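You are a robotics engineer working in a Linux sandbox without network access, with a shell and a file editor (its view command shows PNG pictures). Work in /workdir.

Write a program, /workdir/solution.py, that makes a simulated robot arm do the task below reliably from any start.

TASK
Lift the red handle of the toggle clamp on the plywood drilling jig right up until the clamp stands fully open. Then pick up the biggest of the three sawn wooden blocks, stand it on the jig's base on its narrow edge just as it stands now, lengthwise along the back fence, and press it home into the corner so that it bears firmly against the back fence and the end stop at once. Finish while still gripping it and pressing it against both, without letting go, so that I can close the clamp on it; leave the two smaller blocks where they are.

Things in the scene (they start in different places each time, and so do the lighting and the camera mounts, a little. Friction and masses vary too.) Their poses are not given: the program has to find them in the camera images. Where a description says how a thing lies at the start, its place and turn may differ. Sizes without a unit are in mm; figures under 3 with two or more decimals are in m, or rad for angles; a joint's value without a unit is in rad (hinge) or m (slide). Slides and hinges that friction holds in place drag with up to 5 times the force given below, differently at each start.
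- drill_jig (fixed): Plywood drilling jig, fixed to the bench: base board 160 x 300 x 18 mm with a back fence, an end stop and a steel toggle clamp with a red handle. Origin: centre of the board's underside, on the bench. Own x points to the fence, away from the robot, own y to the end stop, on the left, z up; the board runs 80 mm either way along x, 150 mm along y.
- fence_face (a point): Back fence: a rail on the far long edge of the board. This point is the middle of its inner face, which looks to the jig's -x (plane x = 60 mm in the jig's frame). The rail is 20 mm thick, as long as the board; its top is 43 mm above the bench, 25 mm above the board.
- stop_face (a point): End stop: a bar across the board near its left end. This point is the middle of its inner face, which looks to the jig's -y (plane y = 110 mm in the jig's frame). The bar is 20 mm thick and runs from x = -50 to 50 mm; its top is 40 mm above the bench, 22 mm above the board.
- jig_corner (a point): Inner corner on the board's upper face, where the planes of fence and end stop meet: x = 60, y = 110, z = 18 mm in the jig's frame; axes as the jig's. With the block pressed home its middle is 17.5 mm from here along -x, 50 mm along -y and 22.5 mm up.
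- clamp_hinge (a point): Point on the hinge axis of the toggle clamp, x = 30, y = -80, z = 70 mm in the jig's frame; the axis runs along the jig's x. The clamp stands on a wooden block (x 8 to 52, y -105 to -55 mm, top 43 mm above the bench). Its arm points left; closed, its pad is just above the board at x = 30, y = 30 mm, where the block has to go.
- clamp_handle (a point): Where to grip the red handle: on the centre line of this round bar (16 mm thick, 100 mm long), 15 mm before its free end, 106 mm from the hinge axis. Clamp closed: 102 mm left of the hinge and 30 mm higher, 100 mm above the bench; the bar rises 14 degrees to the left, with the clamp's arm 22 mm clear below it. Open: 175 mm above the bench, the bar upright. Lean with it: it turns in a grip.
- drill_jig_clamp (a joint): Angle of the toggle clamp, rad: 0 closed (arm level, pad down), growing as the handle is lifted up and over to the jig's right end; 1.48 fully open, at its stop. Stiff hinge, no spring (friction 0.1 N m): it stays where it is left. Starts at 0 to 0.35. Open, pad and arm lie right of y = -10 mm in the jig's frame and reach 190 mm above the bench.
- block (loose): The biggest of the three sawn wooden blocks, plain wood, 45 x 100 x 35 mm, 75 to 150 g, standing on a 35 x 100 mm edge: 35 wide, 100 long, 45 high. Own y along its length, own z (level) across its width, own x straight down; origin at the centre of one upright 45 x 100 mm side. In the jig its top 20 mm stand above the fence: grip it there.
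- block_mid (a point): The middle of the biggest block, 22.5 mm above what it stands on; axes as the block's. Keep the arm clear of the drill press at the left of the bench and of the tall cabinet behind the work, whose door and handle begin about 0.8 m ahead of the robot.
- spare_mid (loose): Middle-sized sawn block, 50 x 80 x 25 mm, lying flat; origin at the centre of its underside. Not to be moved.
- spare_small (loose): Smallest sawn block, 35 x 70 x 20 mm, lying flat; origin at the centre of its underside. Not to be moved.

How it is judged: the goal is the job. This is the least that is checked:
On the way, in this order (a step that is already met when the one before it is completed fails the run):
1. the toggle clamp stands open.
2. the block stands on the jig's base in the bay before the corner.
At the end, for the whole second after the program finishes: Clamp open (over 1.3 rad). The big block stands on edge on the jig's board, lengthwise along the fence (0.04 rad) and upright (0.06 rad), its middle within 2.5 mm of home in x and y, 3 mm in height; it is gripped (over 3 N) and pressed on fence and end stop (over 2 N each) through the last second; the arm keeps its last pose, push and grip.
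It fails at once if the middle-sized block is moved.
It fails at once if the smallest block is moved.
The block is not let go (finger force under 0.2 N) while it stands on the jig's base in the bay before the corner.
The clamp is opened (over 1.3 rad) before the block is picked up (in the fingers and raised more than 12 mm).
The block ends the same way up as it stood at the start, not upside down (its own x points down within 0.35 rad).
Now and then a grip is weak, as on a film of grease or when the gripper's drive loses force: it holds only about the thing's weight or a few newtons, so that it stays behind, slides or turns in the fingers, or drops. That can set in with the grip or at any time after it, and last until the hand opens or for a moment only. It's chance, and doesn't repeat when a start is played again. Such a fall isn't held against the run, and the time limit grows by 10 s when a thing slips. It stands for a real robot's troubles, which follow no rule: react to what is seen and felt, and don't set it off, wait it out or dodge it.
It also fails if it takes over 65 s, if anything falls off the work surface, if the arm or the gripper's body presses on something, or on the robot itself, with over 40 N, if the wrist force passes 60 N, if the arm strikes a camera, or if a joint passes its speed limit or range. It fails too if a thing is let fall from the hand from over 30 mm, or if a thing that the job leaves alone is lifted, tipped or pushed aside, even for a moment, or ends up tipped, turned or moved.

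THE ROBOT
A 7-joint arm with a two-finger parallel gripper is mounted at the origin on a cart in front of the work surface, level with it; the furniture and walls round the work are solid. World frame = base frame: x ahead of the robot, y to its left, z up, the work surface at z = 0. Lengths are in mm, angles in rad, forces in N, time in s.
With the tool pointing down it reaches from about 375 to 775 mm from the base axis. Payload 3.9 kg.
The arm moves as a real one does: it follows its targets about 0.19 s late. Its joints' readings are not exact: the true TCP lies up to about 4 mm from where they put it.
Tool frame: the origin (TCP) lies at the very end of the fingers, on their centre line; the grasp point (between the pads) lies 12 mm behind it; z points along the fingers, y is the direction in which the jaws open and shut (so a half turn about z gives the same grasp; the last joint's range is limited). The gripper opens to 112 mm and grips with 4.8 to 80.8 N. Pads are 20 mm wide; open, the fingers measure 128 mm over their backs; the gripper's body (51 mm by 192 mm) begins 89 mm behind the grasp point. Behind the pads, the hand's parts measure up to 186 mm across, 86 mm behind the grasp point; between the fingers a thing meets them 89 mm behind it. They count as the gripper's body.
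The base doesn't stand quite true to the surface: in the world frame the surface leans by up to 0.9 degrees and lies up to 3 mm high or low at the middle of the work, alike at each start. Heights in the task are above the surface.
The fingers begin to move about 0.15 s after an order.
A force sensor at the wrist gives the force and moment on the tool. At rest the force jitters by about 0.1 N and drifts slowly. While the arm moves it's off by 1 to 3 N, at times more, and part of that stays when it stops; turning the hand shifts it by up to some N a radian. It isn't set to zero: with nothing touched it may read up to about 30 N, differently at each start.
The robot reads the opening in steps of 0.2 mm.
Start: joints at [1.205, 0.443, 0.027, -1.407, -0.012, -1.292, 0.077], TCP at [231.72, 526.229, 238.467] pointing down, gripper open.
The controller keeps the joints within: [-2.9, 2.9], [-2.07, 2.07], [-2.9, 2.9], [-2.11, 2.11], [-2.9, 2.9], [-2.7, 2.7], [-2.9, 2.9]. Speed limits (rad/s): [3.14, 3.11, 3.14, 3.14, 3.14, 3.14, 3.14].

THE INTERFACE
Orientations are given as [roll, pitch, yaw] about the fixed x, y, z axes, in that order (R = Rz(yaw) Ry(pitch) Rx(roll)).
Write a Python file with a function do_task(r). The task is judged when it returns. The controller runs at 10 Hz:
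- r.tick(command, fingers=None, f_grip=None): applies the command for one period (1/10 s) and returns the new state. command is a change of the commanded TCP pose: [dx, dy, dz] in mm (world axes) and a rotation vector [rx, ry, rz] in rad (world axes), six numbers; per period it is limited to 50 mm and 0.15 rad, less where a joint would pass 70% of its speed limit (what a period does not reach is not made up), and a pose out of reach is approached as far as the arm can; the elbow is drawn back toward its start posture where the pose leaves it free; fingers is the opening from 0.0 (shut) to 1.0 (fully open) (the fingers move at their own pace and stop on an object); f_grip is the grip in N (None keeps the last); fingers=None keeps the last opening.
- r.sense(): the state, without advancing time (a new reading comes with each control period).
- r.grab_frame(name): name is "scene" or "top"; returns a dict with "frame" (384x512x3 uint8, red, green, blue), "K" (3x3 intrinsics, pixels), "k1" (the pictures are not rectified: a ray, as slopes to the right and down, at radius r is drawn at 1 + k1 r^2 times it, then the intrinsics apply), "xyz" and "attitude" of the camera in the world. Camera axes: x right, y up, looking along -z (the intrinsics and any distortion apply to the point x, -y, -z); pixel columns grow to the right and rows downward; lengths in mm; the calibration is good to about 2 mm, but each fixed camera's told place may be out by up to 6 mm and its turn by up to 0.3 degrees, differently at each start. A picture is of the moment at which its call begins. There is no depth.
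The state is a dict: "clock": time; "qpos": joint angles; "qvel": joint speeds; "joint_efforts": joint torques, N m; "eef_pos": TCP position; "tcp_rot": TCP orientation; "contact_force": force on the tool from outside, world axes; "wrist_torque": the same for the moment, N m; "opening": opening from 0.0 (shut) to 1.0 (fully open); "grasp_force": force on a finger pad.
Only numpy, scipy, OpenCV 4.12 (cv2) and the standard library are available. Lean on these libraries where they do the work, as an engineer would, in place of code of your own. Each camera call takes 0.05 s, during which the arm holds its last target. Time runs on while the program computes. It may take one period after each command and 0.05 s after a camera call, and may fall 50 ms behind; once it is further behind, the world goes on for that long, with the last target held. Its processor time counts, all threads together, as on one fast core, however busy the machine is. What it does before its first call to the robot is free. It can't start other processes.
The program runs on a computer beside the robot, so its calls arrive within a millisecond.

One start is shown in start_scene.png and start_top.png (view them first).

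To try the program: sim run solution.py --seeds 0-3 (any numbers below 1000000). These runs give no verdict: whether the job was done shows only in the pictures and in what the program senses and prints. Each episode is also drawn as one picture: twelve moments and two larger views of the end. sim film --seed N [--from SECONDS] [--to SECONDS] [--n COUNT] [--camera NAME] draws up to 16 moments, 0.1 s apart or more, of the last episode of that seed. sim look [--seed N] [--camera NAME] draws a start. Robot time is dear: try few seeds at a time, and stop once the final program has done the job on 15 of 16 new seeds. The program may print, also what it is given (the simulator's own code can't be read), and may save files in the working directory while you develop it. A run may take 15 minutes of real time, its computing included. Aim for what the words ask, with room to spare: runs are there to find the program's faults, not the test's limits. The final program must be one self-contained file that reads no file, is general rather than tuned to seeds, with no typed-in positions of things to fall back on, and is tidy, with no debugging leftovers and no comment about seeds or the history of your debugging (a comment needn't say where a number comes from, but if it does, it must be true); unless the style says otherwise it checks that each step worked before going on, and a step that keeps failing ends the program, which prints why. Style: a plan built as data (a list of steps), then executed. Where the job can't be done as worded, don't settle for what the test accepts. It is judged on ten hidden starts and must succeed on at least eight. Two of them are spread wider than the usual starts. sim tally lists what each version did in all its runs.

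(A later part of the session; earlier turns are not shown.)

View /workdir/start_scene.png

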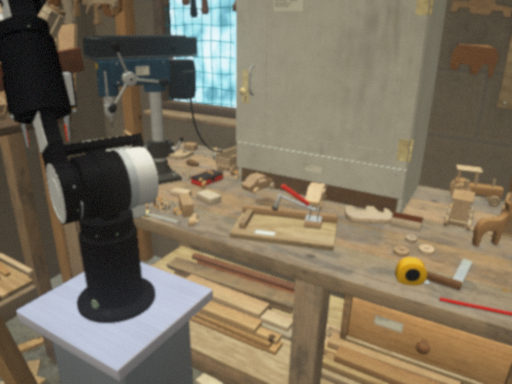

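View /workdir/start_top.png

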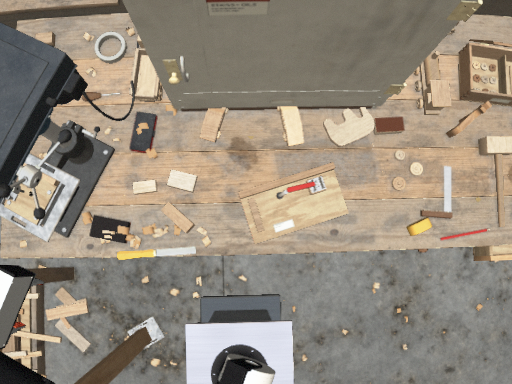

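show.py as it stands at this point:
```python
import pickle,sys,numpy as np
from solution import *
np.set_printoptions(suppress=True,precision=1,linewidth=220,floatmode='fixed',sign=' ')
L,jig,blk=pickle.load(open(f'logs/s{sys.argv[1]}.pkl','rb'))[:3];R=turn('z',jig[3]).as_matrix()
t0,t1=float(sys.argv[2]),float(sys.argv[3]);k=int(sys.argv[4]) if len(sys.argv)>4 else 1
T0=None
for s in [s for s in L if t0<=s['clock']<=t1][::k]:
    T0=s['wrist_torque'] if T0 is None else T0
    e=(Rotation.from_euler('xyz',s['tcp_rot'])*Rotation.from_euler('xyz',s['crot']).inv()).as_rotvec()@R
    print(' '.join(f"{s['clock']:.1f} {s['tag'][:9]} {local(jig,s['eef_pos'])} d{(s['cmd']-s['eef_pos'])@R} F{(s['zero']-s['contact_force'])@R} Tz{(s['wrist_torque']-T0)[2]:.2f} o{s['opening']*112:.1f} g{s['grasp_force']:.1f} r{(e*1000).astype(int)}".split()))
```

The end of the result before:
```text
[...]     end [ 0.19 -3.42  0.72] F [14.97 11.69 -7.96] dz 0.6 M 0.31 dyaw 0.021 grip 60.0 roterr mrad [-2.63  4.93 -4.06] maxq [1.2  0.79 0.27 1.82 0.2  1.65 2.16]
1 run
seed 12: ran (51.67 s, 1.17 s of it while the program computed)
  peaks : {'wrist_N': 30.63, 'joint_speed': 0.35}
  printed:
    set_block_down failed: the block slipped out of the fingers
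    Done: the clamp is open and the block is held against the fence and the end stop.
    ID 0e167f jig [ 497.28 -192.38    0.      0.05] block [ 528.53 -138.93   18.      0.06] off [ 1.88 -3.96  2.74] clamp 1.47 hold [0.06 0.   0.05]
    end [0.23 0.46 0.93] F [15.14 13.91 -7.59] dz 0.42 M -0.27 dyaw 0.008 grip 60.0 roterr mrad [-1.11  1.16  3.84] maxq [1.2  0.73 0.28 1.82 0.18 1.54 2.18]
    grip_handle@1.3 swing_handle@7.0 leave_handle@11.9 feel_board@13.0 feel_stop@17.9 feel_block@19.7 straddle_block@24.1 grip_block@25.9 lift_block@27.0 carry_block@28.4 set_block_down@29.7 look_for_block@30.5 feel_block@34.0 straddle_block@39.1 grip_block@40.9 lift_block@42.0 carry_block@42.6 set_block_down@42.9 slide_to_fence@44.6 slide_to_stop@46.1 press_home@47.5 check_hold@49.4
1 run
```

```bash
cd /workdir; python3 show.py 11 32 37 2;python3 show.py 6 41.5 49 3; python3 show.py 7 29 31 1; sim film --seed 6 --from 41 --to 56 --n 12
```

```text
32.1 set_block [ 41.5 51.7 93.9] d[-0.1 -1.1 -1.0] F[ 0.4 0.1 0.2] Tz0.00 o34.3 g59.9 r[ 1 0 0]
32.3 set_block [ 41.9 51.3 93.6] d[-0.5 -0.7 -0.6] F[ 0.2 0.4 -0.1] Tz0.01 o34.3 g59.9 r[ 1 0 1]
32.5 set_block [ 42.2 51.0 93.3] d[-0.8 -0.4 -7.3] F[ 0.4 -0.1 0.1] Tz-0.00 o34.3 g59.9 r[ 1 0 0]
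32.7 set_block [ 42.5 50.7 87.4] d[-1.1 -0.1 -8.4] F[-0.1 0.4 -0.0] Tz0.01 o34.3 g59.9 r[ 1 -1 0]
32.9 set_block [ 41.8 50.8 79.4] d[-0.4 -0.3 -7.5] F[ 0.4 -0.4 0.2] Tz0.01 o34.3 g59.9 r[ 1 0 0]
33.1 set_block [ 41.6 50.9 72.2] d[-0.2 -0.3 -7.3] F[ 0.5 0.2 0.1] Tz0.01 o34.3 g59.9 r[ 1 0 0]
33.3 set_block [ 41.6 50.9 65.2] d[-0.2 -0.3 -7.2] F[-0.0 0.4 0.2] Tz0.00 o34.3 g59.9 r[ 1 0 0]
33.5 set_block [ 41.5 50.9 58.6] d[-0.1 -0.3 -4.0] F[ 0.3 -0.6 0.3] Tz0.00 o34.3 g59.9 r[ 1 0 0]
33.7 set_block [ 41.6 50.9 56.3] d[-0.2 -0.3 -3.8] F[ 1.7 -2.3 -14.0] Tz-0.02 o34.3 g59.9 r[ 1 0 0]
33.9 set_block [ 42.4 50.3 55.8] d[-1.1 0.3 -3.2] F[ 2.2 -1.7 -15.9] Tz0.07 o34.8 g8.0 r[ 0 -2 0]
34.1 set_block [ 42.5 50.2 55.3] d[-1.1 0.4 -4.7] F[ 2.3 -1.3 -15.8] Tz0.08 o34.8 g8.0 r[ 0 -2 0]
34.3 set_block [ 42.6 49.9 53.6] d[-1.2 0.7 -5.0] F[ 2.2 -1.0 -15.9] Tz0.07 o34.8 g8.0 r[ 0 -2 0]
34.5 set_block [ 42.6 49.7 51.7] d[-1.2 0.9 -5.1] F[ 2.5 -1.0 -16.3] Tz0.08 o35.0 g8.0 r[ 0 -2 0]
34.7 set_block [ 42.6 49.6 49.7] d[-1.2 1.0 -5.2] F[ 2.5 -0.7 -16.0] Tz0.10 o35.0 g8.0 r[-1 -2 0]
34.9 set_block [ 42.7 49.6 49.7] d[-1.4 1.0 -5.1] F[ 5.9 -4.0 -31.8] Tz0.04 o34.6 g60.0 r[-1 -2 0]
35.1 slide_to_ [ 42.9 49.5 49.7] d[-0.5 1.7 1.5] F[ 7.2 -4.7 -38.1] Tz0.02 o34.6 g60.0 r[-1 -2 0]
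35.3 slide_to_ [ 42.8 49.5 49.7] d[ 1.5 2.4 3.4] F[ 0.9 2.2 -19.5] Tz0.03 o34.6 g60.0 r[-2 -1 0]
35.5 slide_to_ [ 42.7 51.9 50.0] d[ 3.7 -0.5 3.7] F[ 0.3 -0.0 0.4] Tz-0.00 o34.6 g60.0 r[ 1 2 0]
35.7 slide_to_ [ 45.9 52.4 52.6] d[ 2.5 -0.9 0.7] F[ 0.1 -0.4 0.3] Tz0.02 o34.6 g60.0 r[ 2 1 0]
35.9 slide_to_ [ 48.9 51.8 54.6] d[ 1.5 -0.3 -2.7] F[ 0.1 0.0 -0.6] Tz0.00 o34.6 g60.0 r[ 1 -1 0]
36.1 slide_to_ [ 50.8 51.9 53.0] d[ 1.6 -0.4 -2.6] F[ 1.0 0.1 0.0] Tz0.05 o34.6 g60.0 r[ 1 0 0]
36.3 slide_to_ [ 51.0 52.0 50.7] d[ 3.4 -0.5 -1.5] F[ 5.3 -0.2 -0.8] Tz0.27 o34.6 g60.0 r[ 1 3 0]
36.5 slide_to_ [ 51.2 51.9 50.0] d[ 4.0 0.9 -1.0] F[10.8 -2.3 -9.9] Tz0.48 o34.6 g60.1 r[ 2 8 0]
36.7 slide_to_ [ 51.2 51.8 50.1] d[ 3.2 3.6 -0.8] F[ 12.9 -2.0 -11.4] Tz0.50 o34.6 g60.1 r[ 2 10 -2]
36.9 slide_to_ [ 51.2 51.9 50.0] d[ 2.3 6.1 -0.5] F[ 11.1 -1.6 -24.0] Tz0.48 o34.6 g60.1 r[ 2 12 -5]
41.6 press_hom [ 45.8 59.3 50.5] d[ 3.1 5.7 1.4] F[ 8.6 20.3 -5.9] Tz0.00 o34.6 g60.0 r[-5 10 -1]
41.9 regrip_in [ 45.8 60.2 50.3] d[ 3.7 3.3 1.6] F[ 8.2 8.3 -4.3] Tz-0.08 o35.0 g4.8 r[-5 10 -1]
42.2 regrip_in [ 45.8 60.4 50.3] d[-2.1 -0.3 1.1] F[ 7.6 4.6 -4.1] Tz-0.20 o35.0 g4.8 r[-4 10 3]
42.5 regrip_in [ 39.4 60.6 50.0] d[-21.0 -3.1 1.3] F[-1.8 7.8 -2.6] Tz-0.34 o35.0 g4.8 r[-1 0 8]
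42.8 regrip_in [ 7.6 60.5 49.6] d[-27.8 -7.2 1.7] F[-1.8 -0.9 -1.9] Tz-0.21 o35.0 g4.8 r[ 4 2 10]
43.1 regrip_in [-32.7 52.9 51.7] d[-19.4 -2.9 -0.4] F[ 0.1 -0.1 -0.2] Tz-0.22 o35.0 g4.8 r[ 2 0 2]
43.4 regrip_in [-56.2 49.7 52.1] d[-3.7 -0.5 -2.9] F[-0.5 0.6 0.2] Tz-0.22 o35.0 g4.8 r[ 1 0 0]
43.7 regrip_in [-59.2 49.3 50.5] d[-0.7 -0.2 -1.4] F[-0.3 0.3 0.2] Tz-0.21 o35.0 g4.8 r[ 0 -1 0]
44.0 regrip_in [-59.6 48.9 50.6] d[-0.4 0.3 -1.4] F[-0.3 0.2 -1.3] Tz-0.20 o58.2 g0.0 r[ 0 -1 0]
44.3 regrip_in [-59.9 48.5 50.6] d[-0.0 0.6 -1.4] F[-0.5 0.1 -1.3] Tz-0.21 o59.9 g0.0 r[ 0 -1 -1]
44.6 regrip_in [-60.2 48.3 50.7] d[ 0.2 0.9 -1.4] F[-0.5 0.1 -1.2] Tz-0.22 o59.9 g0.0 r[ 0 -1 -2]
44.9 grip_bloc [-60.0 49.2 50.2] d[ 0.1 -0.0 -0.9] F[-0.6 0.3 -1.2] Tz-0.22 o59.9 g0.0 r[ 1 0 0]
45.2 grip_bloc [-60.1 49.6 49.6] d[ 0.2 -0.5 -0.4] F[-0.5 0.3 -1.5] Tz-0.21 o42.9 g0.0 r[ 1 0 0]
45.5 grip_bloc [-60.2 49.7 49.6] d[ 0.2 -0.5 -0.3] F[-0.9 0.3 -1.7] Tz-0.20 o35.0 g8.0 r[ 1 0 0]
45.8 grip_bloc [-60.3 49.7 49.6] d[ 0.3 -0.6 -0.4] F[-0.6 0.2 -1.2] Tz-0.22 o34.6 g60.0 r[ 1 0 0]
46.1 lift_bloc [-59.5 49.3 50.1] d[-0.5 -0.1 5.2] F[-0.7 0.2 -0.1] Tz-0.21 o34.6 g60.0 r[ 0 0 0]
46.4 lift_bloc [-60.4 50.1 57.0] d[ 0.5 -0.9 4.3] F[ 0.3 0.2 -0.2] Tz-0.22 o34.6 g60.0 r[ 3 3 0]
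46.7 carry_blo [-57.2 49.4 62.5] d[15.8 -0.3 -1.3] F[ 0.9 -0.2 0.9] Tz-0.23 o34.6 g60.0 r[ 1 -1 -2]
47.0 carry_blo [-19.1 46.7 65.6] d[34.1 2.5 -4.4] F[-0.4 0.2 0.8] Tz-0.21 o34.6 g60.0 r[-2 -5 -5]
47.3 set_block [ 26.1 47.4 64.7] d[ 7.5 1.8 -3.4] F[-0.9 0.0 0.9] Tz-0.21 o34.6 g60.0 r[-1 -5 -3]
47.6 set_block [ 33.2 49.1 62.6] d[ 0.3 0.1 -1.4] F[-0.3 -0.5 0.3] Tz-0.22 o34.6 g60.0 r[ 0 0 0]
47.9 set_block [ 33.6 50.0 61.0] d[-0.0 -0.9 -5.7] F[-0.4 -0.0 -0.2] Tz-0.22 o34.6 g60.0 r[ 1 1 0]
48.2 set_block [ 35.7 49.8 55.9] d[-2.2 -0.7 -3.6] F[ 0.2 -0.4 -0.5] Tz-0.20 o34.6 g60.0 r[ 0 -1 2]
48.5 set_block [ 34.8 50.7 52.0] d[-1.2 -1.6 -2.7] F[-0.0 -0.4 0.1] Tz-0.20 o34.6 g60.0 r[ 1 0 2]
48.8 set_block [ 34.5 50.0 50.5] d[-1.0 -0.8 0.5] F[ 1.5 -3.4 -15.9] Tz-0.21 o34.6 g60.0 r[ 1 0 0]
29.1 lift_bloc [ 66.6 285.0 92.4] d[-0.3 -0.5 0.0] F[-0.1 0.2 0.9] Tz0.00 o34.6 g59.4 r[ 2 0 0]
29.2 carry_blo [ 66.5 285.0 92.7] d[-0.6 -3.9 -0.3] F[-0.3 -0.3 0.3] Tz-0.01 o34.6 g59.4 r[ 1 0 0]
29.3 carry_blo [ 66.5 284.9 92.8] d[ -1.8 -13.5 -0.4] F[-0.1 -0.2 0.4] Tz-0.01 o34.6 g59.4 r[ 1 0 1]
29.4 carry_blo [ 66.4 281.3 93.1] d[ -3.7 -24.7 -0.7] F[-0.7 -1.0 -0.3] Tz-0.00 o34.6 g59.4 r[ 1 0 7]
29.5 carry_blo [ 65.5 269.8 93.6] d[ -5.4 -32.2 -1.2] F[-0.6 -1.4 -0.8] Tz-0.02 o34.6 g59.4 r[ 0 -1 8]
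29.6 carry_blo [ 63.8 253.0 93.9] d[ -6.6 -37.3 -1.5] F[ 0.2 0.2 -0.7] Tz-0.00 o36.0 g0.0 r[-1 -1 7]
29.7 carry_blo [ 60.9 233.0 94.1] d[ -6.9 -41.4 -1.7] F[-0.5 -0.6 -0.7] Tz-0.01 o36.9 g0.0 r[-2 -1 7]
29.8 carry_blo [ 57.6 211.1 94.6] d[ -6.9 -44.6 -2.2] F[ 0.1 -0.7 0.0] Tz-0.00 o34.3 g0.0 r[-3 -1 6]
29.9 carry_blo [ 55.1 187.3 96.7] d[ -7.7 -46.0 -4.3] F[-0.3 -0.0 0.5] Tz-0.01 o23.4 g0.0 r[-3 -5 6]
30.0 look_for_ [ 52.3 163.1 98.1] d[ -5.0 -21.7 -5.7] F[-0.0 0.8 -1.3] Tz-0.01 o11.1 g0.0 r[-4 -7 4]
30.1 look_for_ [ 49.5 147.6 97.9] d[-2.2 -6.2 -5.5] F[ 0.5 0.6 -0.7] Tz-0.00 o1.7 g0.0 r[-4 -7 0]
30.2 look_for_ [ 48.2 142.5 96.4] d[-0.8 -1.2 -4.0] F[-0.2 0.2 -0.8] Tz-0.01 o0.5 g0.0 r[-2 -4 -1]
30.3 look_for_ [ 47.5 141.1 95.1] d[-0.1 0.3 -2.6] F[ 0.3 0.2 -1.1] Tz0.01 o3.1 g0.0 r[-1 -2 -1]
30.4 look_for_ [ 47.1 140.5 94.2] d[ 0.2 0.8 -1.8] F[ 0.1 0.0 -0.5] Tz-0.00 o14.0 g0.0 r[-1 0 -1]
30.5 look_for_ [ 46.9 140.2 93.8] d[ 0.5 1.2 -1.4] F[-0.0 0.0 -1.1] Tz-0.00 o26.3 g0.0 r[ 0 0 -2]
30.6 look_for_ [ 47.2 140.9 93.4] d[ 0.2 0.4 -1.0] F[-0.3 -0.1 -0.6] Tz-0.00 o38.8 g0.0 r[ 0 0 0]
30.7 look_for_ [ 47.5 141.5 93.3] d[-0.1 -0.1 -0.8] F[ 0.1 -0.5 -0.7] Tz-0.01 o51.1 g0.0 r[ 1 0 0]
30.8 look_for_ [ 47.5 141.7 93.2] d[-0.2 -0.4 5.4] F[-0.4 -0.2 -0.7] Tz0.00 o58.7 g0.0 r[ 1 0 0]
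30.9 look_for_ [ 46.5 142.2 93.9] d[ 0.9 -0.9 20.8] F[-0.3 -0.0 -0.2] Tz-0.00 o59.9 g0.0 r[ 3 4 0]
31.0 look_for_ [ 45.6 143.0 100.6] d[ 1.7 -1.6 36.9] F[ 0.4 -0.0 1.4] Tz0.00 o59.9 g0.0 r[ 6 9 0]
picture: /workdir/pics/part_0_6.png
```

View /workdir/pics/part_0_6.png

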